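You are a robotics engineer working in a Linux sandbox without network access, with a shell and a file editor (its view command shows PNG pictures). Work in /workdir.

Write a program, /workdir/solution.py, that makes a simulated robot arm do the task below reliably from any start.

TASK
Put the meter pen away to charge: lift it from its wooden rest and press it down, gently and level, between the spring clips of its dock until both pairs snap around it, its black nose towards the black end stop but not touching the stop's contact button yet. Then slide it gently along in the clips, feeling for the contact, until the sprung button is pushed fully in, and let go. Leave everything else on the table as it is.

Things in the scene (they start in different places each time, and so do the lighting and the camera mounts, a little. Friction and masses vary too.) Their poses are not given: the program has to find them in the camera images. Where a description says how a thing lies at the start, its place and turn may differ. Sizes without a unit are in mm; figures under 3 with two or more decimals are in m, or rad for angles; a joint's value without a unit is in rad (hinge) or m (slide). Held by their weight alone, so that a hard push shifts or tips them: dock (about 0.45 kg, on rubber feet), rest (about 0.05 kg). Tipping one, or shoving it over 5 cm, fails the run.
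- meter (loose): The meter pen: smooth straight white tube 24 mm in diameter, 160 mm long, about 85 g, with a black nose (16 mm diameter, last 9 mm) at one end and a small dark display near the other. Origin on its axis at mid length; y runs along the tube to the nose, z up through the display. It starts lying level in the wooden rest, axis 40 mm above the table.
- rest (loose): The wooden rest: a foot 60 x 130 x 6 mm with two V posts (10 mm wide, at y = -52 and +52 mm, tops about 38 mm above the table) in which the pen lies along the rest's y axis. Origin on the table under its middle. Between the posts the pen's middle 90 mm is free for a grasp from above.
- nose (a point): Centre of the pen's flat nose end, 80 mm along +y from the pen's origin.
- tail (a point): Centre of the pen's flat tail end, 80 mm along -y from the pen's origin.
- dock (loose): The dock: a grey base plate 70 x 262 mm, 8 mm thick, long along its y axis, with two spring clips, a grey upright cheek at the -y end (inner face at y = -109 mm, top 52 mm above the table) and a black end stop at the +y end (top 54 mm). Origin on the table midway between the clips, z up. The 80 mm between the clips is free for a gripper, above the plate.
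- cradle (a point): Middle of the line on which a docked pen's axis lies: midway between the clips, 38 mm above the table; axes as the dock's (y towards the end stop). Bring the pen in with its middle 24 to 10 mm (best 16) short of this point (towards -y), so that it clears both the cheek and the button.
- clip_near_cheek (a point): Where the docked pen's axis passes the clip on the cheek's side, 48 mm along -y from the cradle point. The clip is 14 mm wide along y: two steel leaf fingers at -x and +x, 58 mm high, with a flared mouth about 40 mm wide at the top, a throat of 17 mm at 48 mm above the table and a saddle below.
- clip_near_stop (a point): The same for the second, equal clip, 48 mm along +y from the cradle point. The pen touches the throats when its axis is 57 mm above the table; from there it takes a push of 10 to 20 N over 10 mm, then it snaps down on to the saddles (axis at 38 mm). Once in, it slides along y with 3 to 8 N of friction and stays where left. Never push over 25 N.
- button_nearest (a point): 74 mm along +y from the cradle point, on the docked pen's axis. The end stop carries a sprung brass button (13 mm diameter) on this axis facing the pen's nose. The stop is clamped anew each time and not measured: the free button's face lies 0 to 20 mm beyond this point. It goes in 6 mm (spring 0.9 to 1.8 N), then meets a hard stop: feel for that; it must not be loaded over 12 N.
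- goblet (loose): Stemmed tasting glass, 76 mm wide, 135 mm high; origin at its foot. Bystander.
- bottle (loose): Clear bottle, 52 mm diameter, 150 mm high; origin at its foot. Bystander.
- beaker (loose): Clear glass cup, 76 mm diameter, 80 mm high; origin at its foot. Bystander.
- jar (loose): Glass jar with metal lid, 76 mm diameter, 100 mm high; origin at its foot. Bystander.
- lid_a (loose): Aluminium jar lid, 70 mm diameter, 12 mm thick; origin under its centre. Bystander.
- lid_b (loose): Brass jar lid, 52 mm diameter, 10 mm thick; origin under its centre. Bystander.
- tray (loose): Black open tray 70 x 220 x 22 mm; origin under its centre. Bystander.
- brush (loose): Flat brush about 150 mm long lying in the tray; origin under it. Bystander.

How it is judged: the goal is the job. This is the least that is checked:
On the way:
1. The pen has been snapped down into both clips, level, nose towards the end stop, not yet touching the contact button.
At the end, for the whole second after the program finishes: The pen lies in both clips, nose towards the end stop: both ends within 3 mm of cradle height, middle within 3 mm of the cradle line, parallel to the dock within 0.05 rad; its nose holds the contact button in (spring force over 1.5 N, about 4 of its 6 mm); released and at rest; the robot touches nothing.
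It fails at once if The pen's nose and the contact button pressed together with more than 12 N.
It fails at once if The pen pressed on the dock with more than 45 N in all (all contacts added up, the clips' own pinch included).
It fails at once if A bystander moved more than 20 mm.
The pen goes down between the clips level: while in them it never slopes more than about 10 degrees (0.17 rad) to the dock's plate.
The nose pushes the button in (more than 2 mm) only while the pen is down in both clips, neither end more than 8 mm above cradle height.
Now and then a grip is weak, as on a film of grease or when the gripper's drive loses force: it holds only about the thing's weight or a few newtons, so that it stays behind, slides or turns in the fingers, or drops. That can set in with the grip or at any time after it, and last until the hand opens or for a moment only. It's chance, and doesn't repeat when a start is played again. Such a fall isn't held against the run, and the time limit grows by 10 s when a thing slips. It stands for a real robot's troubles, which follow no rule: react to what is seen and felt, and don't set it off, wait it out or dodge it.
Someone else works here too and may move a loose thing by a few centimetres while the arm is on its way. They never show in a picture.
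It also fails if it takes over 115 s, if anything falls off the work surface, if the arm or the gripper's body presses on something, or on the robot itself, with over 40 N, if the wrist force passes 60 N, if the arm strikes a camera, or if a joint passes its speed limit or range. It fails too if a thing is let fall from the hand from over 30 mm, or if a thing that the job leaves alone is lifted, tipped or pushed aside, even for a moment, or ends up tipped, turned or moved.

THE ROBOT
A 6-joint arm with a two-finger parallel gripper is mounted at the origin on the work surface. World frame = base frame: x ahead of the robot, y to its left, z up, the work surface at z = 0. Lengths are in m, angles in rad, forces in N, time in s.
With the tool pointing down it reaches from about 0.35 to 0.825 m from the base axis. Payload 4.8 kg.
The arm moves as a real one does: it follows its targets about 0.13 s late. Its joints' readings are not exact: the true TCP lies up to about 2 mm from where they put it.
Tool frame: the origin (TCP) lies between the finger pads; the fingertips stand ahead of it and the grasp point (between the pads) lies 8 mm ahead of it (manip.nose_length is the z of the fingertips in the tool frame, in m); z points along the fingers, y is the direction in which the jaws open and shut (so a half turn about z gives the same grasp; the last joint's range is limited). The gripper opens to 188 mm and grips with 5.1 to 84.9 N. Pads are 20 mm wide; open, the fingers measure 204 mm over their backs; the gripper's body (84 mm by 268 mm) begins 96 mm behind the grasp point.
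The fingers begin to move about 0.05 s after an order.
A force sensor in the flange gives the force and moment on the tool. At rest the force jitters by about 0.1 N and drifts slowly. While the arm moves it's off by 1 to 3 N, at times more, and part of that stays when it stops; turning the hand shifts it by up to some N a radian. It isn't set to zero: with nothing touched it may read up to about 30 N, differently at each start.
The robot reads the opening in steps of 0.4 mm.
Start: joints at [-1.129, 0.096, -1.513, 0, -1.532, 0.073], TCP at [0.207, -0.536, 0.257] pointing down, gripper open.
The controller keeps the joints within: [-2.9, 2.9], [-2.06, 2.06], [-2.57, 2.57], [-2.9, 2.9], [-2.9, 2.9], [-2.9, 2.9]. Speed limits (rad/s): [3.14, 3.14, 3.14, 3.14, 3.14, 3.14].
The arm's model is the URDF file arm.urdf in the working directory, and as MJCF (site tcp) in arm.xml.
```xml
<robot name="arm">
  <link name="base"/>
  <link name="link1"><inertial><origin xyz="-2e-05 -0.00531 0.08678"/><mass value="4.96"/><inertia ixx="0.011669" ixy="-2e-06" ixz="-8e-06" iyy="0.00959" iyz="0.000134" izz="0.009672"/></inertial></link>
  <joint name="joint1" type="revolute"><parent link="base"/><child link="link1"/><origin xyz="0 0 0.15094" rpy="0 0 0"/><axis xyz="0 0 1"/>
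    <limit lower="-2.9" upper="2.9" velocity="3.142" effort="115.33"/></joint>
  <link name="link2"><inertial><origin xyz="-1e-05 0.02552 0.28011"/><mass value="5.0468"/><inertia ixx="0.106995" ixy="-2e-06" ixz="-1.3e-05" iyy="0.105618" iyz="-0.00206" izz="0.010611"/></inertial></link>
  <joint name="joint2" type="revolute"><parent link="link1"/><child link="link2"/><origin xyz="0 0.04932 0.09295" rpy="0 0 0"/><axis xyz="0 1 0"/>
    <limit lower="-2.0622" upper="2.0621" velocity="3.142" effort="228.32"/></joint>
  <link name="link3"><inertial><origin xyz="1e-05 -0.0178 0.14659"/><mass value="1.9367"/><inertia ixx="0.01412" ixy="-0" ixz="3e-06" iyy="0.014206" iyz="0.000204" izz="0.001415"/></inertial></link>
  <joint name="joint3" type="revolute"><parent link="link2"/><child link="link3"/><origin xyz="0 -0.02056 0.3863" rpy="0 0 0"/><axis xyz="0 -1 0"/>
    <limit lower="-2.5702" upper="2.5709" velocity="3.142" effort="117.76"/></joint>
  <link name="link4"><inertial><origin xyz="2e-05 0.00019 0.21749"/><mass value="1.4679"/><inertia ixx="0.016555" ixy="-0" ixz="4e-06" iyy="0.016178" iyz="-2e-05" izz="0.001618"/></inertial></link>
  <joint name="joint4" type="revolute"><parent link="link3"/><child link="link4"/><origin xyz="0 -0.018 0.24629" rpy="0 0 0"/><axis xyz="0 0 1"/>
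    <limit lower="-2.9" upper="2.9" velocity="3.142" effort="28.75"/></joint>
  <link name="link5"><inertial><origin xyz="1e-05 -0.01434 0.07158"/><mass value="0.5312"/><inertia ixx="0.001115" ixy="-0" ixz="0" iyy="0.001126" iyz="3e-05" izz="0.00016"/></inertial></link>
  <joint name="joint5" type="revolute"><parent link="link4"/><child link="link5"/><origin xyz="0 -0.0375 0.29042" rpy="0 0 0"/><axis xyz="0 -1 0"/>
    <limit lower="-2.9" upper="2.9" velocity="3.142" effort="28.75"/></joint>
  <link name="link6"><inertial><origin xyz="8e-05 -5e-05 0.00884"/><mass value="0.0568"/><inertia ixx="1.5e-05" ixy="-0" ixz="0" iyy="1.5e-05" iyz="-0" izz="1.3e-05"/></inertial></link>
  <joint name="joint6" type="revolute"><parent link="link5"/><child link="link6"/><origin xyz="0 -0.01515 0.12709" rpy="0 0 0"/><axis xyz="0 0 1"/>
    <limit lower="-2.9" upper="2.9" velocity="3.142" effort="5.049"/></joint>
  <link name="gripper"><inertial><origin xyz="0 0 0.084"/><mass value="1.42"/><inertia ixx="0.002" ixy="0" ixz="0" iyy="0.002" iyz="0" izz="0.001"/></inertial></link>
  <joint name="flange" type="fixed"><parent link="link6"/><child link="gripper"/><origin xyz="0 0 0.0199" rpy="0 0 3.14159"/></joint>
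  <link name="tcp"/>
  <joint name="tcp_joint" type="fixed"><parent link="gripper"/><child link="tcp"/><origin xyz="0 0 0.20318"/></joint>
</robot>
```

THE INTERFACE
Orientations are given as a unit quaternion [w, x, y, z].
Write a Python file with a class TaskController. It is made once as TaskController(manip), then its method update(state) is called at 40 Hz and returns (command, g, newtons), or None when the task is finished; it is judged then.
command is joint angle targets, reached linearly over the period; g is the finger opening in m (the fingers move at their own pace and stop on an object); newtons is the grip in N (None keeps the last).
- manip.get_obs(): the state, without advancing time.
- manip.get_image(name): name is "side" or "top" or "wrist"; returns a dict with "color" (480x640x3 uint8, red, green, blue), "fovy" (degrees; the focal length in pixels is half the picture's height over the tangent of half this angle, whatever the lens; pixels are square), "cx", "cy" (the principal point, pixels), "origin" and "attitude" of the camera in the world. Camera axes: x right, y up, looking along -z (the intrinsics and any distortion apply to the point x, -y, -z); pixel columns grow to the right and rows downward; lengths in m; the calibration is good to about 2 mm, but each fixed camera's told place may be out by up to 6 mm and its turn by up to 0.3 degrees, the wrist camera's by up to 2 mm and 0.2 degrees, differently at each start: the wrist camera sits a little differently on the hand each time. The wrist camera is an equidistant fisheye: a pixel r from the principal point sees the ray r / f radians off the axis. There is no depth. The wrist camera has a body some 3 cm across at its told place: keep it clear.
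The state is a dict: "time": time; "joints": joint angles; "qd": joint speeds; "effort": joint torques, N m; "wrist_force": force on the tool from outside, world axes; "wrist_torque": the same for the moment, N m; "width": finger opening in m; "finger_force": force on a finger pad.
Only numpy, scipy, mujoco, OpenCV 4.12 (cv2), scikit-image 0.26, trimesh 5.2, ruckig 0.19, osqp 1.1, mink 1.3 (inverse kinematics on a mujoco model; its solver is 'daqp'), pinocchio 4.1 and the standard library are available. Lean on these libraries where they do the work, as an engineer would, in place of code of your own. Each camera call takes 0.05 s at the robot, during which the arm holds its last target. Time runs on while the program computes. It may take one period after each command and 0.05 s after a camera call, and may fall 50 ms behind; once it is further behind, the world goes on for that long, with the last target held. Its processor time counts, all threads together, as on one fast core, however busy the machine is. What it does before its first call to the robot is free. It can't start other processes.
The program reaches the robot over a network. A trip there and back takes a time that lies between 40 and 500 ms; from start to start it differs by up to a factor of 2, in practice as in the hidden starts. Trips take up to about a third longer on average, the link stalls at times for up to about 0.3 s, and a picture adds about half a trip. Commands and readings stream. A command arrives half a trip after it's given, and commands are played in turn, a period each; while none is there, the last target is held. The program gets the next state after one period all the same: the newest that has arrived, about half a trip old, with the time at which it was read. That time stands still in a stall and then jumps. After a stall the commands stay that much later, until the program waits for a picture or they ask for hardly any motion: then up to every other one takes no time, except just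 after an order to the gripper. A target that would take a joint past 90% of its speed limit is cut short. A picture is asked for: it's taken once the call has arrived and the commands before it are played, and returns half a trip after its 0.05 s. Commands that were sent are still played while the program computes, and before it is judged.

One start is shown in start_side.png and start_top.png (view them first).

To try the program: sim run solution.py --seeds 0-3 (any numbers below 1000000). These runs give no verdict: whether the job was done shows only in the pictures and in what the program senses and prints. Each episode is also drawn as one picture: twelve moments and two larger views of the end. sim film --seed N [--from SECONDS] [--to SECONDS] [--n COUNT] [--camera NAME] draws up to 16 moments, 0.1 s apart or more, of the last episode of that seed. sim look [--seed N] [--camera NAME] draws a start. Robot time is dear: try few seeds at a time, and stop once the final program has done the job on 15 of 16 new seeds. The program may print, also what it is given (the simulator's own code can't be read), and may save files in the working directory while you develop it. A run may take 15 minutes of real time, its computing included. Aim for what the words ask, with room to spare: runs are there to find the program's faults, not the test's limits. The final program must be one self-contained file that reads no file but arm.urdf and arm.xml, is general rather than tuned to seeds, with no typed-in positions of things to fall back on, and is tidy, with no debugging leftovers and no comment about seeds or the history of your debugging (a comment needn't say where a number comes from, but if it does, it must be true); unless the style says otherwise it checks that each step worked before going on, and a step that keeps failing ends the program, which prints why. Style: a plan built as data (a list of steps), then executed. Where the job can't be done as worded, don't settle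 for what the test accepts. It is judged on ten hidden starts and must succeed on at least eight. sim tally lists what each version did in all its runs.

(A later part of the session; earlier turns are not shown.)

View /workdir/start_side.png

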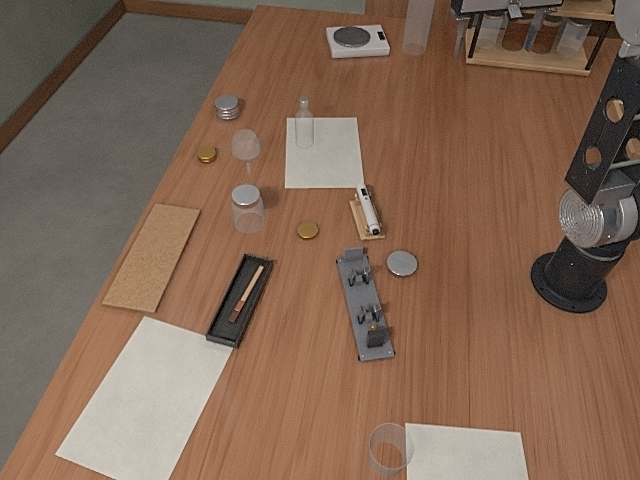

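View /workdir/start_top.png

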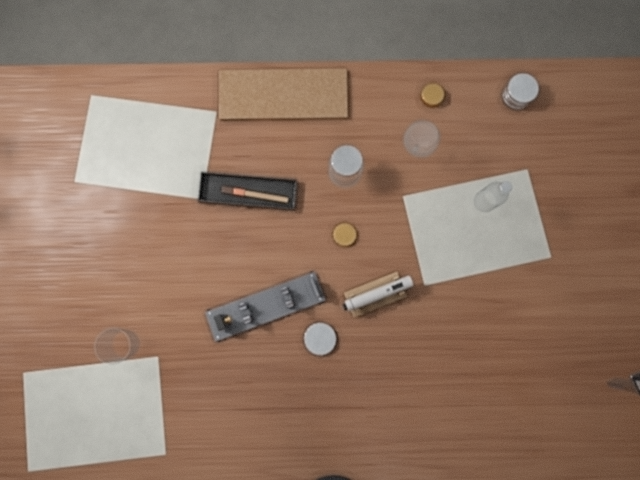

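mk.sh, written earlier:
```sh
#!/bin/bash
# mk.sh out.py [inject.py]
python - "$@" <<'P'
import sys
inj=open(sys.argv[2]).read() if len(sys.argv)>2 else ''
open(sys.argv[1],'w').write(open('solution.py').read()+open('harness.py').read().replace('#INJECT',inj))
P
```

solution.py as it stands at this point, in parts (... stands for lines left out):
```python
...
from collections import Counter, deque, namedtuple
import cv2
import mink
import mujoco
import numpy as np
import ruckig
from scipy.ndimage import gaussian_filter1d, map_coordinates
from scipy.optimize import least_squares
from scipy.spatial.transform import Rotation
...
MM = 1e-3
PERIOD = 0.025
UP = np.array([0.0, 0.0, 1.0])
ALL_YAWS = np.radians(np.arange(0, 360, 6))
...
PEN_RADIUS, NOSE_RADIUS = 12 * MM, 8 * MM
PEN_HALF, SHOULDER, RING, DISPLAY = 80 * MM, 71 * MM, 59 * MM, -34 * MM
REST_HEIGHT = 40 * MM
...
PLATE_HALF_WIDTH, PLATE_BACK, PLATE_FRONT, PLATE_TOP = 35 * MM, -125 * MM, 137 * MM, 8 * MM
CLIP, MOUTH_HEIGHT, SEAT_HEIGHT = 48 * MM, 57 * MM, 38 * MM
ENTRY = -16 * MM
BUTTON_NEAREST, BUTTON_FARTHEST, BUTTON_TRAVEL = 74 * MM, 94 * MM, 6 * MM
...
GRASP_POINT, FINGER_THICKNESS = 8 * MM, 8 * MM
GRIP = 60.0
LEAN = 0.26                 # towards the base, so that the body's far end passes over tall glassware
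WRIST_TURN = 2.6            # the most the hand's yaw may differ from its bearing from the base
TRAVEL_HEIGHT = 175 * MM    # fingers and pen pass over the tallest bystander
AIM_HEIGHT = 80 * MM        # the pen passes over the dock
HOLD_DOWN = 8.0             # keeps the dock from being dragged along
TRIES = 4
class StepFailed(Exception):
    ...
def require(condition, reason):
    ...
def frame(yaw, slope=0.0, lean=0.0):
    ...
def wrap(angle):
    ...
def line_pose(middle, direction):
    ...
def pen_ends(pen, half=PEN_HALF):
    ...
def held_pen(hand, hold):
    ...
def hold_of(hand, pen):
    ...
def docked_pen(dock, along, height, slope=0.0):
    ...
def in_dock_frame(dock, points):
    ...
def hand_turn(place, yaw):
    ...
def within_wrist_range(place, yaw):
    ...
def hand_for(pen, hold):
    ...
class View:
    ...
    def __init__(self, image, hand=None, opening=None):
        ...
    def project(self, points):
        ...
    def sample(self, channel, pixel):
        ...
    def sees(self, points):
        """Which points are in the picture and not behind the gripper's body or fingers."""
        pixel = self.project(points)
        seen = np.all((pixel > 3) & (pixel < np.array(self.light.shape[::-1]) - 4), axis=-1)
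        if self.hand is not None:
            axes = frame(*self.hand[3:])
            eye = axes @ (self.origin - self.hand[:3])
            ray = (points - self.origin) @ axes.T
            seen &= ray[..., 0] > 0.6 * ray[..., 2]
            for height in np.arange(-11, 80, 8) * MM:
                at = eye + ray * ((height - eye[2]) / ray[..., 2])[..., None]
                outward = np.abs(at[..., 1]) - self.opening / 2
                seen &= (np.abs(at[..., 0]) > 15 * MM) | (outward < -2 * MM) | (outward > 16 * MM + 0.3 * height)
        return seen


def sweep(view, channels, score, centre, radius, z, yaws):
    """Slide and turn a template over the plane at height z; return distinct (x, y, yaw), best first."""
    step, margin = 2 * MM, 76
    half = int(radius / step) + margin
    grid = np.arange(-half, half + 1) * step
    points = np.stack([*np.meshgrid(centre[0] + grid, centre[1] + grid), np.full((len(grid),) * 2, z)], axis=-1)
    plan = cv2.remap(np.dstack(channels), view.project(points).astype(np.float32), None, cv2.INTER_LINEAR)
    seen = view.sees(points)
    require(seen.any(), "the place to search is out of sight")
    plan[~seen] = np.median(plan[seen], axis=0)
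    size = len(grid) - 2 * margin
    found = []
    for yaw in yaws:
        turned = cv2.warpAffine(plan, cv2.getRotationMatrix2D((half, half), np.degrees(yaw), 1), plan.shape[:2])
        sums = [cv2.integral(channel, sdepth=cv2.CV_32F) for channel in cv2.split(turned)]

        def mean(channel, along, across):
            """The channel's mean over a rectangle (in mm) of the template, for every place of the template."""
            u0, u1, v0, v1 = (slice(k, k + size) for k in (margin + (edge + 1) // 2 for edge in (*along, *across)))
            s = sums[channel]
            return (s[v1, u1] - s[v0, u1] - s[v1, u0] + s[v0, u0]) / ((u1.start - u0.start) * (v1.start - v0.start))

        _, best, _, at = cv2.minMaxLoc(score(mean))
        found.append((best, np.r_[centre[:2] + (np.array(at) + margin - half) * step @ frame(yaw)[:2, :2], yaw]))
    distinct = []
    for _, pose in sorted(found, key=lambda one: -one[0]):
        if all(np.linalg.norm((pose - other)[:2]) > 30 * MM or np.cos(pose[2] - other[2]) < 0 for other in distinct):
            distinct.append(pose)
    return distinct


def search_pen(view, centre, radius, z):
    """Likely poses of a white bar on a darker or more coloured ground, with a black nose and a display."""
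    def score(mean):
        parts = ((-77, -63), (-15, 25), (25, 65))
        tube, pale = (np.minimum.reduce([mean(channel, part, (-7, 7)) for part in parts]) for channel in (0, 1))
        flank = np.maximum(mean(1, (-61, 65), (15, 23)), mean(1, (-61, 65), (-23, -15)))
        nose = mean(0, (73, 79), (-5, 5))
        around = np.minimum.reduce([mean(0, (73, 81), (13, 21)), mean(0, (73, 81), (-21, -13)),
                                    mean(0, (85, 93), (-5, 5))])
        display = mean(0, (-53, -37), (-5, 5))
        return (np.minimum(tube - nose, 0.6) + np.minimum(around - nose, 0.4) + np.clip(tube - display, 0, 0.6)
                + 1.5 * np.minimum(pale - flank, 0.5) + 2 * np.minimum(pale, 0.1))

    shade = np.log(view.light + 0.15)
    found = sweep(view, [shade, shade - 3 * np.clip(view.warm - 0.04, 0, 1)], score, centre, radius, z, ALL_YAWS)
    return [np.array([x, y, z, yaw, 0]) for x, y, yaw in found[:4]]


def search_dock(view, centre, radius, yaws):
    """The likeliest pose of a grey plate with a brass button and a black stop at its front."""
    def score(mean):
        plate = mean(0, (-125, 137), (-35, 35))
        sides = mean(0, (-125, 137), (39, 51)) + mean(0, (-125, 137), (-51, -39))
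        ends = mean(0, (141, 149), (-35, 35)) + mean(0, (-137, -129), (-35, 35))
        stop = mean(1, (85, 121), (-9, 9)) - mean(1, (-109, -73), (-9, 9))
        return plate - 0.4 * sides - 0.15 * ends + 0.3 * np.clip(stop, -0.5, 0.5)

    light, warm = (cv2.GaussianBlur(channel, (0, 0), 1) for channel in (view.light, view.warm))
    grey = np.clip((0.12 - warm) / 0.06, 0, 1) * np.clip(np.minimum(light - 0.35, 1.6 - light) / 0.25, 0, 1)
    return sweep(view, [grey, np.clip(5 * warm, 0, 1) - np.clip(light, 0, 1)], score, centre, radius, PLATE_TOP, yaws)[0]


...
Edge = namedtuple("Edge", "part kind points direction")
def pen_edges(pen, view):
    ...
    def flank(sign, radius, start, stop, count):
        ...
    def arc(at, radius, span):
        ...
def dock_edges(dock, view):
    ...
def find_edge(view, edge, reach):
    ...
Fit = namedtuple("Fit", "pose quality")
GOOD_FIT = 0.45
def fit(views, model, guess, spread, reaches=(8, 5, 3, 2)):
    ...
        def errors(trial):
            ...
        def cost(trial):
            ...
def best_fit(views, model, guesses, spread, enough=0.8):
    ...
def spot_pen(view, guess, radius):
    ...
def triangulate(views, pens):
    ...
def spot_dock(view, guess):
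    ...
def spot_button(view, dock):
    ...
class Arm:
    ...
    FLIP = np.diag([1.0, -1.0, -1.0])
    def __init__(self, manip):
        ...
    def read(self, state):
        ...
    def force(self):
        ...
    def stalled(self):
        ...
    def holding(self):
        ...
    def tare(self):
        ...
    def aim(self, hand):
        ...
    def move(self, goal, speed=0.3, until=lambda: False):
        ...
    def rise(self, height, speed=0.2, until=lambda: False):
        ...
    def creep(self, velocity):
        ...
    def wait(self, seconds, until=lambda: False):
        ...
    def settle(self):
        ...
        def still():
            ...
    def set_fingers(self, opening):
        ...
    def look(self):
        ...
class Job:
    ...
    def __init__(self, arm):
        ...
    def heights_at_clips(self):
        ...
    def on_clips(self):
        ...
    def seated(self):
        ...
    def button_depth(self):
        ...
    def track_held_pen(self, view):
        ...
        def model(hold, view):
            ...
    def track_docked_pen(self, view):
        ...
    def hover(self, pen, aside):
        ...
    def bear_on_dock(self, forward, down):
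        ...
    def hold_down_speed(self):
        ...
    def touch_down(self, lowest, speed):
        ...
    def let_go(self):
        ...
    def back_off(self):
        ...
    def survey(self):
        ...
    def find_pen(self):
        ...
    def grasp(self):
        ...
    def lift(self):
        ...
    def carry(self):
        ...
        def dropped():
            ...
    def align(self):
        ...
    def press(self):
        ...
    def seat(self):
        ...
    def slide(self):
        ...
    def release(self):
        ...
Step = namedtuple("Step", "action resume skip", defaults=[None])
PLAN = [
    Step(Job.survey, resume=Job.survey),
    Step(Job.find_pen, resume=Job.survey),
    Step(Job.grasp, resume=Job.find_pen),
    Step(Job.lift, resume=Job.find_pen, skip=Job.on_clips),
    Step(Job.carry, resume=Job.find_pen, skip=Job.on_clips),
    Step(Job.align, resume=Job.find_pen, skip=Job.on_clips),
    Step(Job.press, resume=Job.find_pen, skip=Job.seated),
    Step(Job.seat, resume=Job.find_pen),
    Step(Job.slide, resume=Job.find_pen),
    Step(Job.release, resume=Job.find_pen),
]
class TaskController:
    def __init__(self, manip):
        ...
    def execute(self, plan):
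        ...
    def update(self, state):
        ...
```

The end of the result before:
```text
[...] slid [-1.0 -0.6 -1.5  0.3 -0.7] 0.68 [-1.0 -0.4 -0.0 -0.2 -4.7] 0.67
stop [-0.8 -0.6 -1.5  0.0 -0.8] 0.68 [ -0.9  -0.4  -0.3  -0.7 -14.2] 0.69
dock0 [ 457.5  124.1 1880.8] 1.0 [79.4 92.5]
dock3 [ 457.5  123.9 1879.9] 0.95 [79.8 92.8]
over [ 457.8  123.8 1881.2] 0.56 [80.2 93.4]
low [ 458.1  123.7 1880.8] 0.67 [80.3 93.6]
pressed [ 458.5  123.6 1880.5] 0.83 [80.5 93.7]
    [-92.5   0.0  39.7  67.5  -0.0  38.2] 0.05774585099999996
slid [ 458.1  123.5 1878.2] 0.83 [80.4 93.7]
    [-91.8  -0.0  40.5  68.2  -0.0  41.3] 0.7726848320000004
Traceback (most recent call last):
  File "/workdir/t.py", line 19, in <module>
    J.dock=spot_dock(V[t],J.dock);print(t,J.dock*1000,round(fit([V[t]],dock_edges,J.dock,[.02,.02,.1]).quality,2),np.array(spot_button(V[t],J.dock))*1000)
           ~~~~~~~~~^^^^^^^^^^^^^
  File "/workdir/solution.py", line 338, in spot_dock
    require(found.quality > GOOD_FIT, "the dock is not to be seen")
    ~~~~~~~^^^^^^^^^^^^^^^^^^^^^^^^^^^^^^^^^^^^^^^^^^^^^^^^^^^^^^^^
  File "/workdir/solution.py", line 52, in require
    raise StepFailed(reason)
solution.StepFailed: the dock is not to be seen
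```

```bash
cd /workdir; cat > dbg.py <<'E'
import pickle,time,sys
from solution import *
np.set_printoptions(precision=1,suppress=True,linewidth=220,floatmode='fixed')
def load(f):
    d=pickle.load(open(f,'rb'))
    class M:
        def get_obs(s): return d['log'][0]
    A=Arm(M());V=[]
    for p in d['pics']:
        if p['name']=='wrist': A.read(p['st']); v=View(p,A.hand,p['st']['width'])
        else: v=View(p)
        v.p=p; v.tag=p['tag']; V.append(v)
    return d,V,A
def draw(view, model, pose, zoom=2,im=None):
    if im is None: im = cv2.resize(view.p['color'][..., ::-1], None, fx=zoom, fy=zoom, interpolation=cv2.INTER_CUBIC)
    for e in model(pose, view):
        px=view.project(e.points); f,n,w=find_edge(view,e,2); ok=(np.abs(((px-f)*n).sum(1))<1.5)&(w>.2)
        for p, s,o in zip(px, view.sees(e.points),ok):
            cv2.circle(im, tuple(np.round((p + .5) * zoom - .5).astype(int).tolist()), 2, ((0, 255, 0) if o else (0,0,255)) if s else (255, 0, 0), -1)
    return im
E
cat > t2.py <<'E'
from dbg import *
d,V,A=load('data/p2.pkl');V={v.tag:v for v in V};g=np.array([.458,.1237,1.88]);ims=[]
for t in('over','low','stop'):
    v=V[t];s=search_dock(v,g,.08,g[2]+np.radians(np.arange(-30,31,3)));f=fit([v],dock_edges,s,[.02,.02,.1],(14,8,5,3,2));print(s*1000,f)
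    ims.append(draw(v,dock_edges,f.pose)[:760,400:1000])
cv2.imwrite('m.png',np.hstack(ims))
E
python t2.py
```

View /workdir/m.png

```text
[ 433.4  199.9 1932.4] Fit(pose=array([0.4, 0.2, 1.9]), quality=np.float64(0.0))
[ 431.9  199.6 1827.6] Fit(pose=array([0.4, 0.2, 1.9]), quality=np.float64(0.0))
[ 442.4  189.0 1984.7] Fit(pose=array([0.4, 0.2, 1.9]), quality=np.float64(0.0))
```

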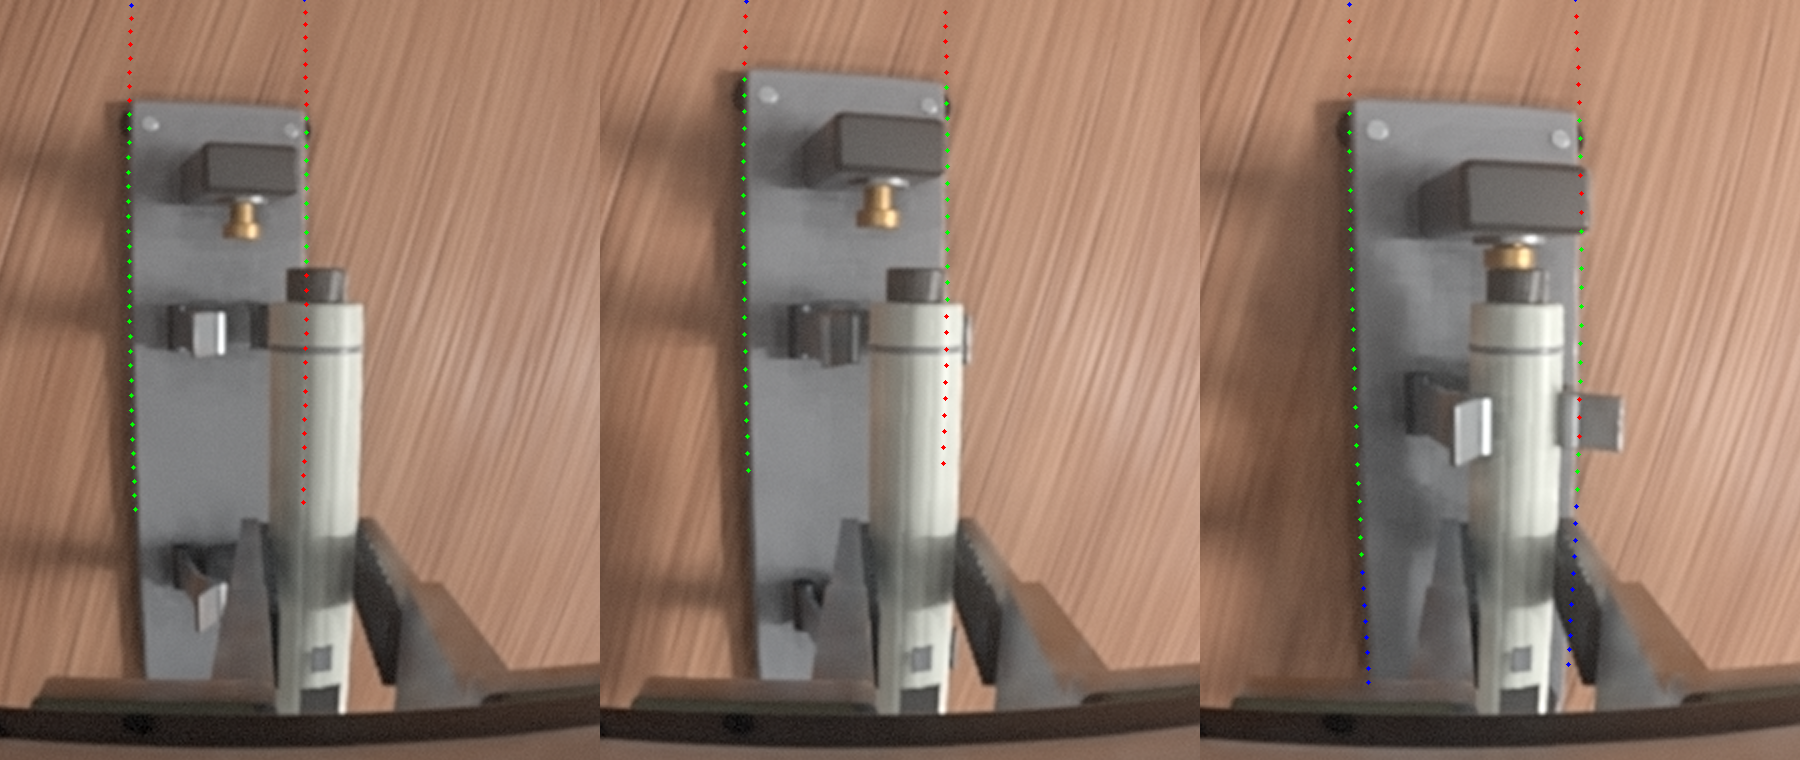

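```bash
cd /workdir; python - <<'E'
s=open('solution.py').read()
s=s.replace("""not behind the gripper's body or fingers.""","""not behind the gripper's body, its fingers or a pen in them.""")
s=s.replace("""outward > 16 * MM + 0.3 * height)
""","""outward > 16 * MM + 0.3 * height)
            if abs(self.opening - 2 * PEN_RADIUS) < 4 * MM:
                at = eye - ray * (eye[2] / ray[..., 2])[..., None]
                seen &= (np.abs(at[..., 0]) > PEN_HALF) | (np.abs(at[..., 1]) > 14 * MM) | (eye[2] + ray[..., 2] > -22 * MM)
""")
s=s.replace("def sweep(view, channels, score, centre, radius, z, yaws):","def sweep(view, channels, unseen, score, centre, radius, z, yaws):")
s=s.replace("""    seen = view.sees(points)
    require(seen.any(), "the place to search is out of sight")
    plan[~seen] = np.median(plan[seen], axis=0)
""","""    plan[~view.sees(points)] = unseen
""")
s=s.replace("""    found = sweep(view, [shade, shade - 3 * np.clip(view.warm - 0.04, 0, 1)], score, centre, radius, z, ALL_YAWS)
""","""    channels = [shade, shade - 3 * np.clip(view.warm - 0.04, 0, 1)]
    found = sweep(view, channels, (0.1, -0.2), score, centre, radius, z, ALL_YAWS)
""")
s=s.replace("""    return sweep(view, [grey, np.clip(5 * warm, 0, 1) - np.clip(light, 0, 1)], score, centre, radius, PLATE_TOP, yaws)[0]
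""","""    channels = [grey, np.clip(5 * warm, 0, 1) - np.clip(light, 0, 1)]
    return sweep(view, channels, (0.5, -0.7), score, centre, radius, PLATE_TOP, yaws)[0]
""")
s=s.replace("0.15 * ends + 0.3 * np.clip(stop, -0.5, 0.5)","0.2 * ends + 0.3 * np.clip(stop, -0.3, 0.3)")
open('solution.py','w').write(s)
E
python t2.py; python t.py | tail -n +13
```

```text
[ 458.0  123.7 1880.0] Fit(pose=array([0.5, 0.1, 1.9]), quality=np.float64(1.0))
[ 458.0  123.7 1880.0] Fit(pose=array([0.5, 0.1, 1.9]), quality=np.float64(1.0))
[ 455.6  137.6 1880.0] Fit(pose=array([0.5, 0.1, 1.9]), quality=np.float64(0.8292682926829268))
dock0 [ 457.5  124.1 1880.8] 1.0 [79.4 92.5]
dock3 [ 457.5  123.9 1879.9] 0.95 [79.8 92.8]
over [ 457.8  123.8 1881.2] 1.0 [80.2 93.4]
low [ 458.1  123.7 1880.9] 1.0 [80.3 93.6]
pressed [ 458.5  123.6 1880.5] 0.83 [80.5 93.7]
    [-92.5  -0.0  39.7  67.5   0.0  38.2] 0.07045650099999978
slid [ 458.1  123.5 1878.2] 0.83 [80.4 93.7]
    [-91.8   0.0  40.5  68.2  -0.0  41.3] 0.8889784870000002
stop [ 455.7  137.0 1878.8] 0.83 [85.9 92.8]
    [-73.4   0.0  39.8  86.6   0.0  42.6] 0.0648717809999999
open [ 455.5  136.9 1877.1] 0.87 [85.2 93.0]
    [-74.3   0.0  40.1  85.6   0.0  38.4] 0.04285647099999945
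end [ 455.4  137.3 1883.0] 0.91 [84.9 92.1]
    [-73.7  -0.0  37.3  86.3   0.0  40.0] 0.44756045499999964
0 [ 615.6  111.2 1256.6] [ 466.1 -110.9   41.0 1361.7   -1.5] [0.75, 0.17, 0.22, 0.28]
1 [ 454.2  132.9 1885.0] [ 553.3 -257.7   40.1 1778.2    0.1] [0.83, 0.42, 0.32, 0.12]
2 [ 510.6  273.6 1256.6] [ 407.8 -348.0   38.2 1256.7    4.9] [0.99, 0.17, 0.5, 0.28]
3 [ 566.0   90.0 1570.8] [ 469.8 -249.2   40.7 1401.3   -2.9] [0.98, 0.47, 0.31, 0.21]
4 [ 574.7  250.6 1256.6] [ 580.4 -107.2   39.9 1950.2    0.2] [0.96, 0.39, 0.25, 0.31]
5 [ 541.1  333.1 1361.4] [ 572.2 -257.7   40.2 1576.7   -1.1] [0.94, 0.28, 0.25, 0.14]
6 [ 607.2  295.6 1466.1] [ 474.0 -321.2   41.1 1646.0   -4.6] [1.0, 0.52, 0.23, 0.37]
7 [ 516.4  236.2 1361.4] [ 524.3 -292.5   40.9 2067.4   -2.9] [0.94, 0.39, 0.36, 0.36]
8 [ 531.7  269.6 1675.5] [ 458.7 -268.8   39.2 1067.9    0.7] [0.99, 0.58, 0.24, 0.33]
9 [ 619.6  211.1 1780.2] [ 552.6 -238.8   40.6  861.6   -1.0] [0.88, 0.32, 0.25, 0.35]
10 [ 535.6  233.9 1256.6] [ 445.1 -150.0   38.4 1190.6    1.5] [1.0, 0.5, 0.2, 0.07]
11 [ 488.3  217.7 1256.6] [ 409.6 -359.1   40.7 2079.1   -3.4] [1.0, 0.5, 0.13, 0.25]
12 [ 612.7  189.1 1361.4] [ 516.8 -193.8   40.4 1958.0   -1.0] [0.72, 0.16, 0.22, 0.39]
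13 [ 535.9  164.5 1361.4] [ 642.9 -110.1   41.2 2403.8   -3.4] [0.84, 0.38, 0.46, 0.28]
14 [ 666.5  163.8 1780.2] [ 555.9 -139.8   40.6 2007.4   -1.2] [0.89, 0.27, 0.24, 0.37]
15 [ 528.2  288.9 1256.6] [ 530.9 -229.4   39.9 1898.0   -0.8] [0.78, 0.2, 0.15, 0.29]
16 [ 577.9  170.0 1466.1] [ 410.1 -307.8   41.5 1391.5   -5.1] [1.0, 0.22, 0.28, 0.36]
17 [ 571.2  221.0 1466.1] [ 509.5 -237.6   40.7 1936.8   -3.1] [0.96, 0.38, 0.13, 0.3]
18 [ 610.8  154.8 1256.6] [ 398.6 -329.7   40.2  921.8   -1.7] [0.95, 0.27, 0.33, 0.25]
19 [ 437.0  299.6 1256.6] [ 405.2 -278.7   39.6 1402.1    0.0] [0.99, 0.5, 0.24, 0.31]
20 [ 478.0   90.0 1570.8] [ 577.2 -297.0   39.1 1691.8    1.8] [0.93, 0.67, 0.29, 0.22]
21 [ 565.1  175.9 1256.6] [ 642.6 -168.7   40.3 1737.3   -1.0] [0.88, 0.34, 0.28, 0.21]
22 [ 632.3  250.0 1675.5] [ 470.1 -159.7   40.8 1399.6   -2.2] [0.75, 0.44, 0.18, 0.34]
23 [ 529.7  176.9 1256.6] [ 499.9 -342.5   38.7 1508.7    3.7] [0.98, 0.58, 0.44, 0.16]
24 [ 424.0  220.0 1570.8] [ 439.4 -237.8   41.0 1295.7   -3.3] [0.99, 0.47, 0.11, 0.17]
25 [ 515.3   72.0 1466.1] [ 439.9 -243.3   39.1 1133.9    1.5] [0.94, 0.39, 0.13, 0.13]
26 [ 586.7  148.6 1675.5] [ 541.2 -277.0   39.4 1706.8    0.6] [0.92, 0.1, 0.16, 0.13]
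27 [ 481.2   51.4 1361.4] [ 636.8 -260.2   39.9 1223.8   -0.1] [0.86, 0.22, 0.24, 0.06]
28 [ 560.2  329.0 1256.6] [ 547.5 -124.9   39.9 1401.5   -0.0] [0.94, 0.17, 0.28, 0.28]
29 [ 492.3  161.5 1361.4] [ 371.0 -332.0   41.0  613.5   -3.2] [0.75, 0.17, 0.25, 0.48]
30 [ 468.6  162.4 1675.5] [ 625.2 -170.7   40.9 1984.6   -2.6] [0.77, 0.26, 0.11, 0.32]
31 [ 497.6  190.5 1466.1] [ 498.5 -313.2   38.9 1769.6    2.1] [0.81, 0.58, 0.25, 0.29]
32 [ 492.7  277.5 1466.1] [ 556.3  -72.9   40.7 2017.3   -1.6] [0.89, 0.26, 0.28, 0.13]
33 [ 447.4  142.4 1361.4] [ 532.3 -165.7   41.2 1067.9   -1.3] [0.75, 0.37, 0.16, 0.39]
34 [ 420.2  239.7 1675.5] [ 610.8 -219.9   38.8 1669.9    2.1] [0.94, 0.13, 0.24, 0.26]
35 [ 428.1  187.5 1885.0] [ 527.1 -310.4   40.5 1653.7   -3.0] [0.92, 0.39, 0.23, 0.11]
36 [ 490.7  201.3 1466.1] [ 480.8 -148.7   40.7 1276.4   -1.1] [1.0, 0.5, 0.23, 0.1]
37 [ 594.6   73.1 1675.5] [ 593.2 -179.6   41.0 1628.8   -2.5] [0.97, 0.27, 0.29, 0.33]
38 [ 448.5   85.9 1675.5] [ 516.0 -315.9   40.4 1109.3   -1.9] [0.94, 0.58, 0.15, 0.09]
39 [ 589.4  203.0 1466.1] [ 471.2 -193.7   39.1 1740.6    1.3] [1.0, 0.13, 0.22, 0.15]
```

```bash
cd /workdir; ./mk.sh test.py exp1.py; sim run test.py --seeds 2-3
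```

```text
seed 2: ran (69.07 s, 3.63 s of it while the program computed)
  peaks (forces smoothed over 0.04 s; joint_speed as a share of its limit): {'wrist_N': 15.15, 'joint_speed': 0.36}; upsets: ['dock was moved 19 mm at 17.0 s']
  printed:
          fit pen_edges 1 [ 426.0 -372.0   40.0 1256.6    0.0] -> [ 426.5 -370.7   40.9 1291.3   -5.8] 0.98
          fit pen_edges 1 [ 455.3 -329.4   40.0 3665.2    0.0] -> [ 454.9 -325.5   39.9 3688.7    0.1] 0.14
          fit pen_edges 1 [ 418.6 -388.5   40.0 4398.2    0.0] -> [ 421.7 -388.1   39.4 4434.8   -0.8] 0.25
          fit pen_edges 1 [ 831.5  312.6   40.0 3874.6    0.0] -> [ 831.7  315.2   40.1 3907.6    0.1] 0.11
      survey 0.0-0.0 pen [ 426.5 -370.7   40.9 1291.3   -5.8] hold None
          fit pen_edges 1 [ 421.5 -373.2   40.9 1256.6    0.0] -> [ 421.8 -373.1   40.3 1289.0   -3.1] 0.98
          fit pen_edges 1 [ 421.8 -373.1   40.3 1256.6    0.0] -> [ 422.0 -373.0   39.9 1292.3   -2.7] 1.0
          fit pen_edges 2 [ 421.9 -373.3   39.5 1290.7    8.4] -> [ 421.9 -373.1   39.9 1290.8   -1.0] 0.99
      find_pen 0.0-6.7 pen [ 421.9 -373.1   40.0 1290.8    0.0] hold None
          fit pen_edges 1 [ 421.9 -373.1   40.0 1290.8    0.0] -> [ 421.0 -373.5   40.0 1282.3   -0.0] 0.74
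          fit <lambda> 1 [ 0.1 -0.0 -1.0  2.1  0.1] -> [-0.3 -1.9 -1.0 -1.4  0.1] 0.86
      grasp 6.7-12.1 pen [ 421.0 -373.5   40.0 1282.3   -0.0] hold [-0.3 -1.9 -1.0 -1.4  0.1]
          fit model 1 [-0.3 -1.9 -1.0 -1.4  0.1] -> [-0.2 -1.8 -1.0 -2.5  0.1] 0.87
      lift 12.1-14.4 pen [ 422.4 -374.3   62.4 1279.6    0.9] hold [-0.2 -1.8 -1.0 -2.5  0.1]
          fit dock_edges 1 [ 506.6  257.9 1256.6] -> [ 520.0  244.6 1280.7] 1.0
      carry 14.4-18.2 pen [ 499.5  243.8   12.0 1256.7    0.0] hold [-0.2 -1.8 -1.0 -2.5  0.1]
          fit model 1 [-0.2 -1.8 -1.0 -2.5  0.1] -> [-0.3 -1.8 -1.0 -2.1  0.1] 0.76
          fit dock_edges 1 [ 520.0  244.6 1280.7] -> [ 520.1  243.8 1280.1] 0.82
      align 18.2-20.9 pen [ 515.5  228.5   57.0 1280.1    0.0] hold [-0.3 -1.8 -1.0 -2.1  0.1]
      press 20.9-26.4 pen [ 515.5  228.5   57.0 1280.1    0.0] hold [-0.3 -1.8 -1.0 -2.1  0.1]
          fit dock_edges 1 [ 520.1  243.8 1280.1] -> [ 519.1  244.4 1283.7] 0.53
          fit dock_edges 1 [ 517.6  242.5 1280.1] -> [ 519.1  244.4 1283.7] 0.53
          fit <lambda> 1 [-16.3  38.0   0.0] -> [-16.4  37.0 -30.0] 0.7
      seat 26.4-30.3 pen [ 514.4  228.7   37.0 1283.7  -30.0] hold [-0.3 -1.8 -1.0 -2.1  0.1]
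    button [86.1 97.5]
          fit dock_edges 1 [ 519.1  244.4 1283.7] -> [ 517.4  246.8 1281.9] 0.52
          fit dock_edges 1 [ 517.2  245.0 1283.7] -> [ 517.4  246.8 1281.9] 0.52
          fit <lambda> 1 [-18.2  38.0   0.0] -> [-15.0  36.8 -36.8] 0.7
    HD 4 1 F [-2.5 -2.0  1.0] dock moved [1.8 2.3 0.0] pen [-15.0  -0.0  36.8]
          fit dock_edges 1 [ 517.4  246.8 1281.9] -> [ 518.5  247.9 1285.1] 0.54
          fit dock_edges 1 [ 517.4  246.8 1281.9] -> [ 518.5  247.9 1285.1] 0.54
          fit <lambda> 1 [-16.3  38.0   0.0] -> [-12.4  37.2 -21.4] 0.68
    HD 8 1 F [-5.2  4.4 12.9] dock moved [3.1 1.6 0.0] pen [-12.4   0.0  37.2]
          fit dock_edges 1 [ 518.5  247.9 1285.1] -> [ 518.5  247.9 1285.0] 0.52
          fit dock_edges 1 [ 518.5  247.9 1285.1] -> [ 518.5  247.9 1285.0] 0.52
          fit <lambda> 1 [-12.4  38.0   0.0] -> [ -9.2  36.8 -32.1] 0.7
    HD 12 1 F [-6.2  1.1 12.4] dock moved [3.2 1.6 0.0] pen [-9.2 -0.0 36.8]
          fit dock_edges 1 [ 518.5  247.9 1285.0] -> [ 515.4  248.0 1282.0] 0.52
          fit dock_edges 1 [ 514.1  247.1 1285.0] -> [ 515.4  248.0 1282.0] 0.52
          fit <lambda> 1 [-8.4 38.0  0.0] -> [-12.8  35.3 -62.2] 0.58
          fit <lambda> 1 [-8.4 57.0  0.0] -> [-11.5  47.5 -13.8] 0.42
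          fit <lambda> 1 [ -8.4  48.0 200.0] -> [-10.2  43.5  99.6] 0.35
          fit <lambda> 1 [  -8.4   48.0 -200.0] -> [-12.8  36.1 -81.8] 0.55
          fit <lambda> 1 [-16.4  38.0   0.0] -> [-12.2  33.5  -9.2] 0.59
          fit <lambda> 1 [-16.4  57.0   0.0] -> [-14.5  47.6 -18.1] 0.06
          fit <lambda> 1 [-16.4  48.0 200.0] -> [-21.6  37.5 172.2] 0.39
          fit <lambda> 1 [ -16.4   48.0 -200.0] -> [-12.8  35.7 -76.7] 0.55
          fit <lambda> 1 [-0.4 38.0  0.0] -> [ 1.0 33.1 -2.9] 0.33
          fit <lambda> 1 [-0.4 57.0  0.0] -> [ -3.6  49.4 -49.9] 0.37
          fit <lambda> 1 [ -0.4  48.0 200.0] -> [  1.3  42.1 210.9] 0.19
          fit <lambda> 1 [  -0.4   48.0 -200.0] -> [  0.2  35.0 -98.3] 0.43
          fit <lambda> 1 [-26.4  38.0   0.0] -> [-25.5  33.3  -5.5] 0.56
          fit <lambda> 1 [-26.4  57.0   0.0] -> [-24.0  46.7  11.4] 0.44
          fit <lambda> 1 [-26.4  48.0 200.0] -> [-21.5  37.1 178.4] 0.39
          fit <lambda> 1 [ -26.4   48.0 -200.0] -> [ -26.5   40.9 -187.7] 0.39
    HD 12 -1 F [ 4.0 -4.3  7.8] dock moved [2.4 4.5 0.0] pen [-12.2   0.0  33.5]
          fit dock_edges 1 [ 515.4  248.0 1282.0] -> [ 515.5  248.0 1283.7] 0.52
          fit dock_edges 1 [ 514.8  246.1 1282.0] -> [ 515.5  248.0 1283.7] 0.52
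          fit <lambda> 1 [-12.2  38.0   0.0] -> [-15.7  36.5 -40.7] 0.76
    HD 8 -1 F [ 4.1 -1.8  8.3] dock moved [2.4 4.5 0.0] pen [-15.7  -0.0  36.5]
          fit dock_edges 1 [ 515.5  248.0 1283.7] -> [ 515.5  247.9 1284.1] 0.54
          fit dock_edges 1 [ 514.3  244.1 1283.7] -> [ 515.5  247.9 1284.1] 0.54
          fit <lambda> 1 [-15.7  38.0   0.0] -> [-20.1  37.3  -8.1] 0.73
    HD 4 -1 F [3.6 0.4 6.5] dock moved [2.4 4.5 0.0] pen [-20.1   0.0  37.3]
          fit dock_edges 1 [ 515.5  247.9 1284.1] -> [ 517.2  245.7 1287.0] 0.54
          fit dock_edges 1 [ 515.7  241.6 1284.1] -> [ 517.2  245.7 1287.0] 0.54
          fit <lambda> 1 [-18.4  38.0   0.0] -> [-22.7  37.5 -39.0] 0.78
    HD 0 -1 F [-0.6  0.3 -2.9] dock moved [0.7 2.2 0.0] pen [-22.7  -0.0  37.5]
          fit dock_edges 1 [ 517.2  245.7 1287.0] -> [ 516.2  247.9 1272.9] 0.55
          fit dock_edges 1 [ 514.7  244.3 1287.0] -> [ 516.2  247.9 1272.9] 0.55
          fit <lambda> 1 [-24.6  38.0   0.0] -> [-21.9  35.0   8.8] 0.11
          fit <lambda> 1 [-24.6  57.0   0.0] -> [-30.4  47.9   8.8] 0.44
          fit <lambda> 1 [-24.6  48.0 200.0] -> [-28.2  37.9 166.1] 0.47
          fit <lambda> 1 [ -24.6   48.0 -200.0] -> [-22.5  38.7 -67.7] 0.06
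          fit <lambda> 1 [-32.6  38.0   0.0] -> [-31.5  35.0  13.8] 0.5
          fit <lambda> 1 [-32.6  57.0   0.0] -> [-30.4  48.0   7.7] 0.44
          fit <lambda> 1 [-32.6  48.0 200.0] -> [-28.2  37.9 167.8] 0.5
          fit <lambda> 1 [ -32.6   48.0 -200.0] -> [ -32.3   41.3 -112.8] 0.5
          fit <lambda> 1 [-16.6  38.0   0.0] -> [-18.7  36.6 -29.8] 0.7
    HD 0 1 F [-3.9  2.0  3.0] dock moved [2.5 3.8 0.0] pen [-18.7   0.0  36.6]
      slide 30.3-67.6 pen [ 510.7  230.0   36.6 1272.9  -29.8] hold [-0.3 -1.8 -1.0 -2.1  0.1]
    67.6 s: the pen is docked, the button 0.0 mm in
    saved r1_6366
seed 3: ran (67.53 s, 3.75 s of it while the program computed)
  peaks (forces smoothed over 0.04 s; joint_speed as a share of its limit): {'wrist_N': 17.42, 'joint_speed': 0.33}; upsets: ['dock was moved 25 mm at 15.9 s']
  printed:
    numpy/_core/fromnumeric.py:3860: RuntimeWarning: Mean of empty slice.
      return _methods._mean(a, axis=axis, dtype=dtype,
    numpy/_core/_methods.py:144: RuntimeWarning: invalid value encountered in scalar divide
      ret = ret.dtype.type(ret / rcount)
          fit pen_edges 1 [ 463.5 -242.4   40.0 1466.1    0.0] -> [ 464.9 -242.6   40.9 1445.0   -3.2] 0.98
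          fit pen_edges 1 [ 805.1  294.3   40.0 5550.1    0.0] -> [ 803.3  296.1   39.9 5536.8   -0.0] 0.24
          fit pen_edges 1 [ 726.1  294.5   40.0 3351.0    0.0] -> [ 730.3  295.9   40.1 3402.9    0.1] 0.25
          fit pen_edges 1 [ 459.5 -262.1   40.0 4607.7    0.0] -> [ 461.9 -266.6   39.9 4584.7    0.5] 0.5
      survey 0.0-0.0 pen [ 464.9 -242.6   40.9 1445.0   -3.2] hold None
          fit pen_edges 1 [ 469.3 -239.1   40.9 1466.1    0.0] -> [ 465.7 -238.2   40.8 1440.5   -9.3] 0.99
          fit pen_edges 1 [ 465.7 -238.2   40.8 1466.1    0.0] -> [ 465.7 -238.3   40.5 1445.0   -9.6] 1.0
          fit pen_edges 2 [ 465.7 -238.5   40.6 1442.9    5.3] -> [ 465.7 -238.3   40.7 1442.8   -3.5] 0.99
      find_pen 0.0-6.7 pen [ 465.7 -238.3   40.0 1442.8    0.0] hold None
          fit pen_edges 1 [ 465.7 -238.3   40.0 1442.8    0.0] -> [ 465.8 -238.9   40.0 1441.3   -0.0] 0.92
          fit <lambda> 1 [-0.0  0.0 -0.9  1.3 -0.0] -> [-0.2 -1.7 -0.9 -2.0 -0.0] 0.76
      grasp 6.7-12.2 pen [ 465.8 -238.9   40.0 1441.3   -0.0] hold [-0.2 -1.7 -0.9 -2.0 -0.0]
          fit model 1 [-0.2 -1.7 -0.9 -2.0 -0.0] -> [-0.2 -1.6 -0.9 -2.2 -0.0] 0.62
          fit model 1 [-0.2 -1.7 -3.9 -2.0 -0.0] -> [-0.1 -1.7 -1.8 -1.7 13.2] 0.65
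          fit model 1 [ 7.8 -1.7 -3.9 -2.0 -0.0] -> [12.7 -1.7 -1.0 -1.6  2.3] 0.44
          fit model 1 [-8.2 -1.7 -3.9 -2.0 -0.0] -> [-7.2 -1.7 -1.4 -1.7  0.9] 0.0
          fit model 1 [17.8 -1.7 -3.9 -2.0 -0.0] -> [19.3 -1.7 -1.0 -1.7  3.2] 0.33
          fit model 1 [-18.2  -1.7  -3.9  -2.0  -0.0] -> [-13.6  -1.7  -1.7  -1.7   0.9] 0.42
          fit model 1 [ -0.2  -1.7  -3.9  -2.0 200.0] -> [ 0.2 -1.7 -3.2 -1.3 39.0] 0.62
          fit model 1 [  7.8  -1.7  -3.9  -2.0 200.0] -> [ 0.3 -1.7 -3.2 -1.3 40.0] 0.65
          fit model 1 [ -8.2  -1.7  -3.9  -2.0 200.0] -> [-12.9  -1.7  -3.5  -0.9  49.4] 0.42
          fit model 1 [ 17.8  -1.7  -3.9  -2.0 200.0] -> [12.8 -1.6 -0.7 -1.1 14.2] 0.44
          fit model 1 [-18.2  -1.7  -3.9  -2.0 200.0] -> [-13.1  -1.7  -2.3  -0.8  31.6] 0.44
          fit model 1 [  -0.2   -1.7   -3.9   -2.0 -200.0] -> [ -0.3  -1.7  -0.7  -2.4 -10.4] 0.62
          fit model 1 [   7.8   -1.7   -3.9   -2.0 -200.0] -> [ 12.5  -1.7  -1.3  -2.2 -12.3] 0.44
          fit model 1 [  -8.2   -1.7   -3.9   -2.0 -200.0] -> [-14.0  -1.7  -1.0  -2.6 -36.5] 0.42
          fit model 1 [  17.8   -1.7   -3.9   -2.0 -200.0] -> [ 19.0  -1.7  -0.8  -2.7 -23.6] 0.33
          fit model 1 [ -18.2   -1.7   -3.9   -2.0 -200.0] -> [-14.0  -1.7  -1.1  -2.7 -37.4] 0.42
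      lift 12.2-15.0 pen [ 467.3 -239.3   62.4 1439.0    0.7] hold [-0.2 -1.6 -0.9 -2.2 -0.0]
          fit dock_edges 1 [ 546.1  102.0 1675.5] -> [ 535.2   97.9 1625.1] 0.0
          fit dock_edges 1 [ 532.8  127.4 1623.2] -> [ 533.7  126.3 1625.2] 1.0
      carry 15.0-17.6 pen [ 545.7   86.0   12.0 1674.1    0.0] hold [-0.2 -1.6 -0.9 -2.2 -0.0]
          fit model 1 [-0.2 -1.6 -0.9 -2.2 -0.0] -> [-0.3 -1.7 -0.9 -4.3  0.0] 0.86
          fit dock_edges 1 [ 533.7  126.3 1625.2] -> [ 534.3  125.5 1625.2] 0.92
      align 17.6-20.4 pen [ 535.2  109.6   57.0 1625.2    0.0] hold [-0.3 -1.7 -0.9 -4.3  0.0]
      press 20.4-25.9 pen [ 535.2  109.6   57.0 1625.2    0.0] hold [-0.3 -1.7 -0.9 -4.3  0.0]
          fit dock_edges 1 [ 534.3  125.5 1625.2] -> [ 532.6  124.7 1634.8] 0.87
          fit <lambda> 1 [-15.3  38.0   0.0] -> [-15.8  38.0 -13.4] 0.76
      seat 25.9-29.8 pen [ 533.6  108.9   38.0 1634.8  -13.4] hold [-0.3 -1.7 -0.9 -4.3  0.0]
    button [75.4 87.0]
          fit dock_edges 1 [ 532.6  124.7 1634.8] -> [ 529.4  128.0 1630.5] 0.85
          fit <lambda> 1 [-19.3  38.0   0.0] -> [-15.6  37.3 -13.5] 0.81
    HD 4 1 F [-1.9 -0.6 -0.9] dock moved [3.4 3.0 0.0] pen [-15.6  -0.0  37.3]
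          fit dock_edges 1 [ 529.4  128.0 1630.5] -> [ 531.2  128.8 1636.3] 0.82
          fit <lambda> 1 [-16.3  38.0   0.0] -> [-23.6  36.0  -0.5] 0.5
          fit <lambda> 1 [-16.3  57.0   0.0] -> [-18.7  43.1  45.2] 0.0
          fit <lambda> 1 [-16.3  48.0 200.0] -> [-20.3  39.3 155.6] 0.5
          fit <lambda> 1 [ -16.3   48.0 -200.0] -> [ -17.4   42.8 -190.9] 0.06
          fit <lambda> 1 [-24.3  38.0   0.0] -> [-23.6  36.0  -0.8] 0.5
          fit <lambda> 1 [-24.3  57.0   0.0] -> [-22.3  48.0  13.5] 0.38
          fit <lambda> 1 [-24.3  48.0 200.0] -> [-17.3  40.1 166.1] 0.0
          fit <lambda> 1 [ -24.3   48.0 -200.0] -> [ -24.6   43.5 -168.4] 0.32
          fit <lambda> 1 [-8.3 38.0  0.0] -> [-10.3  36.2  -7.8] 0.59
          fit <lambda> 1 [-8.3 57.0  0.0] -> [ -9.8  49.3 -21.9] 0.37
          fit <lambda> 1 [ -8.3  48.0 200.0] -> [ -8.3  40.7 119.5] 0.42
          fit <lambda> 1 [  -8.3   48.0 -200.0] -> [-10.7  39.2 -63.1] 0.58
          fit <lambda> 1 [-34.3  38.0   0.0] -> [-35.2  36.0  -0.4] 0.0
          fit <lambda> 1 [-34.3  57.0   0.0] -> [-35.0  43.6  10.7] 0.0
          fit <lambda> 1 [-34.3  48.0 200.0] -> [-26.0  38.7 159.3] 0.0
          fit <lambda> 1 [ -34.3   48.0 -200.0] -> [ -36.1   46.0 -185.2] 0.06
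    HD 8 1 F [-4.6  0.9  8.0] dock moved [4.2 1.1 0.0] pen [-10.3  -0.0  36.2]
          fit dock_edges 1 [ 531.2  128.8 1636.3] -> [ 528.4  129.8 1633.3] 0.84
          fit <lambda> 1 [-11.4  38.0   0.0] -> [ -6.9  36.6 -11.4] 0.78
    HD 12 1 F [-5.9 -1.7 13.7] dock moved [5.3 3.9 0.0] pen [-6.9 -0.0 36.6]
          fit dock_edges 1 [ 528.4  129.8 1633.3] -> [ 528.4  129.7 1632.4] 0.8
          fit <lambda> 1 [-6.9 38.0  0.0] -> [-11.0  37.1 -22.2] 0.78
    HD 12 -1 F [ 6.0 -1.3 13.6] dock moved [5.3 3.9 0.0] pen [-11.0  -0.0  37.1]
          fit dock_edges 1 [ 528.4  129.7 1632.4] -> [ 528.4  129.7 1632.3] 0.8
          fit <lambda> 1 [-11.1  38.0   0.0] -> [-14.5  37.9 -33.9] 0.81
    HD 8 -1 F [ 5.6 -1.2 11.5] dock moved [5.3 3.9 0.0] pen [-14.5  -0.0  37.9]
          fit dock_edges 1 [ 528.4  129.7 1632.3] -> [ 530.7  126.6 1641.8] 0.88
          fit <lambda> 1 [-11.2  38.0   0.0] -> [-9.5 39.3 24.8] 0.31
          fit <lambda> 1 [-11.2  57.0   0.0] -> [ -9.7  52.4 -14.1] 0.33
          fit <lambda> 1 [-11.2  48.0 200.0] -> [ -7.7  47.5 127.2] 0.43
          fit <lambda> 1 [ -11.2   48.0 -200.0] -> [-10.2  41.2 -43.7] 0.41
          fit <lambda> 1 [-19.2  38.0   0.0] -> [-22.3  39.0  23.3] 0.69
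    HD 4 -1 F nan dock moved [2.0 1.7 0.0] pen [-22.3  -0.0  39.0]
          fit dock_edges 1 [ 530.7  126.6 1641.8] -> [ 532.5  123.5 1628.3] 0.88
          fit <lambda> 1 [-19.2  38.0   0.0] -> [-23.5  38.7 -29.6] 0.78
    HD 0 -1 F [ 1.2 -0.2 -2.5] dock moved [-1.2  0.1  0.0] pen [-23.5  -0.0  38.7]
          fit dock_edges 1 [ 532.5  123.5 1628.3] -> [ 532.5  123.3 1628.1] 0.85
          fit <lambda> 1 [-23.2  38.0   0.0] -> [-18.7  37.5 -26.0] 0.78
    HD 0 1 F [-2.3  1.0  1.1] dock moved [-1.5  0.2  0.0] pen [-18.7   0.0  37.5]
      slide 29.8-66.0 pen [ 533.6  104.6   37.5 1628.1  -26.0] hold [-0.3 -1.7 -0.9 -4.3  0.0]
    66.0 s: the pen is docked, the button 0.0 mm in
    saved r0_6367
seed 2 drawn, picture: /workdir/pics/film_5_2.png
seed 3 drawn, picture: /workdir/pics/film_5_3.png
2 run
```

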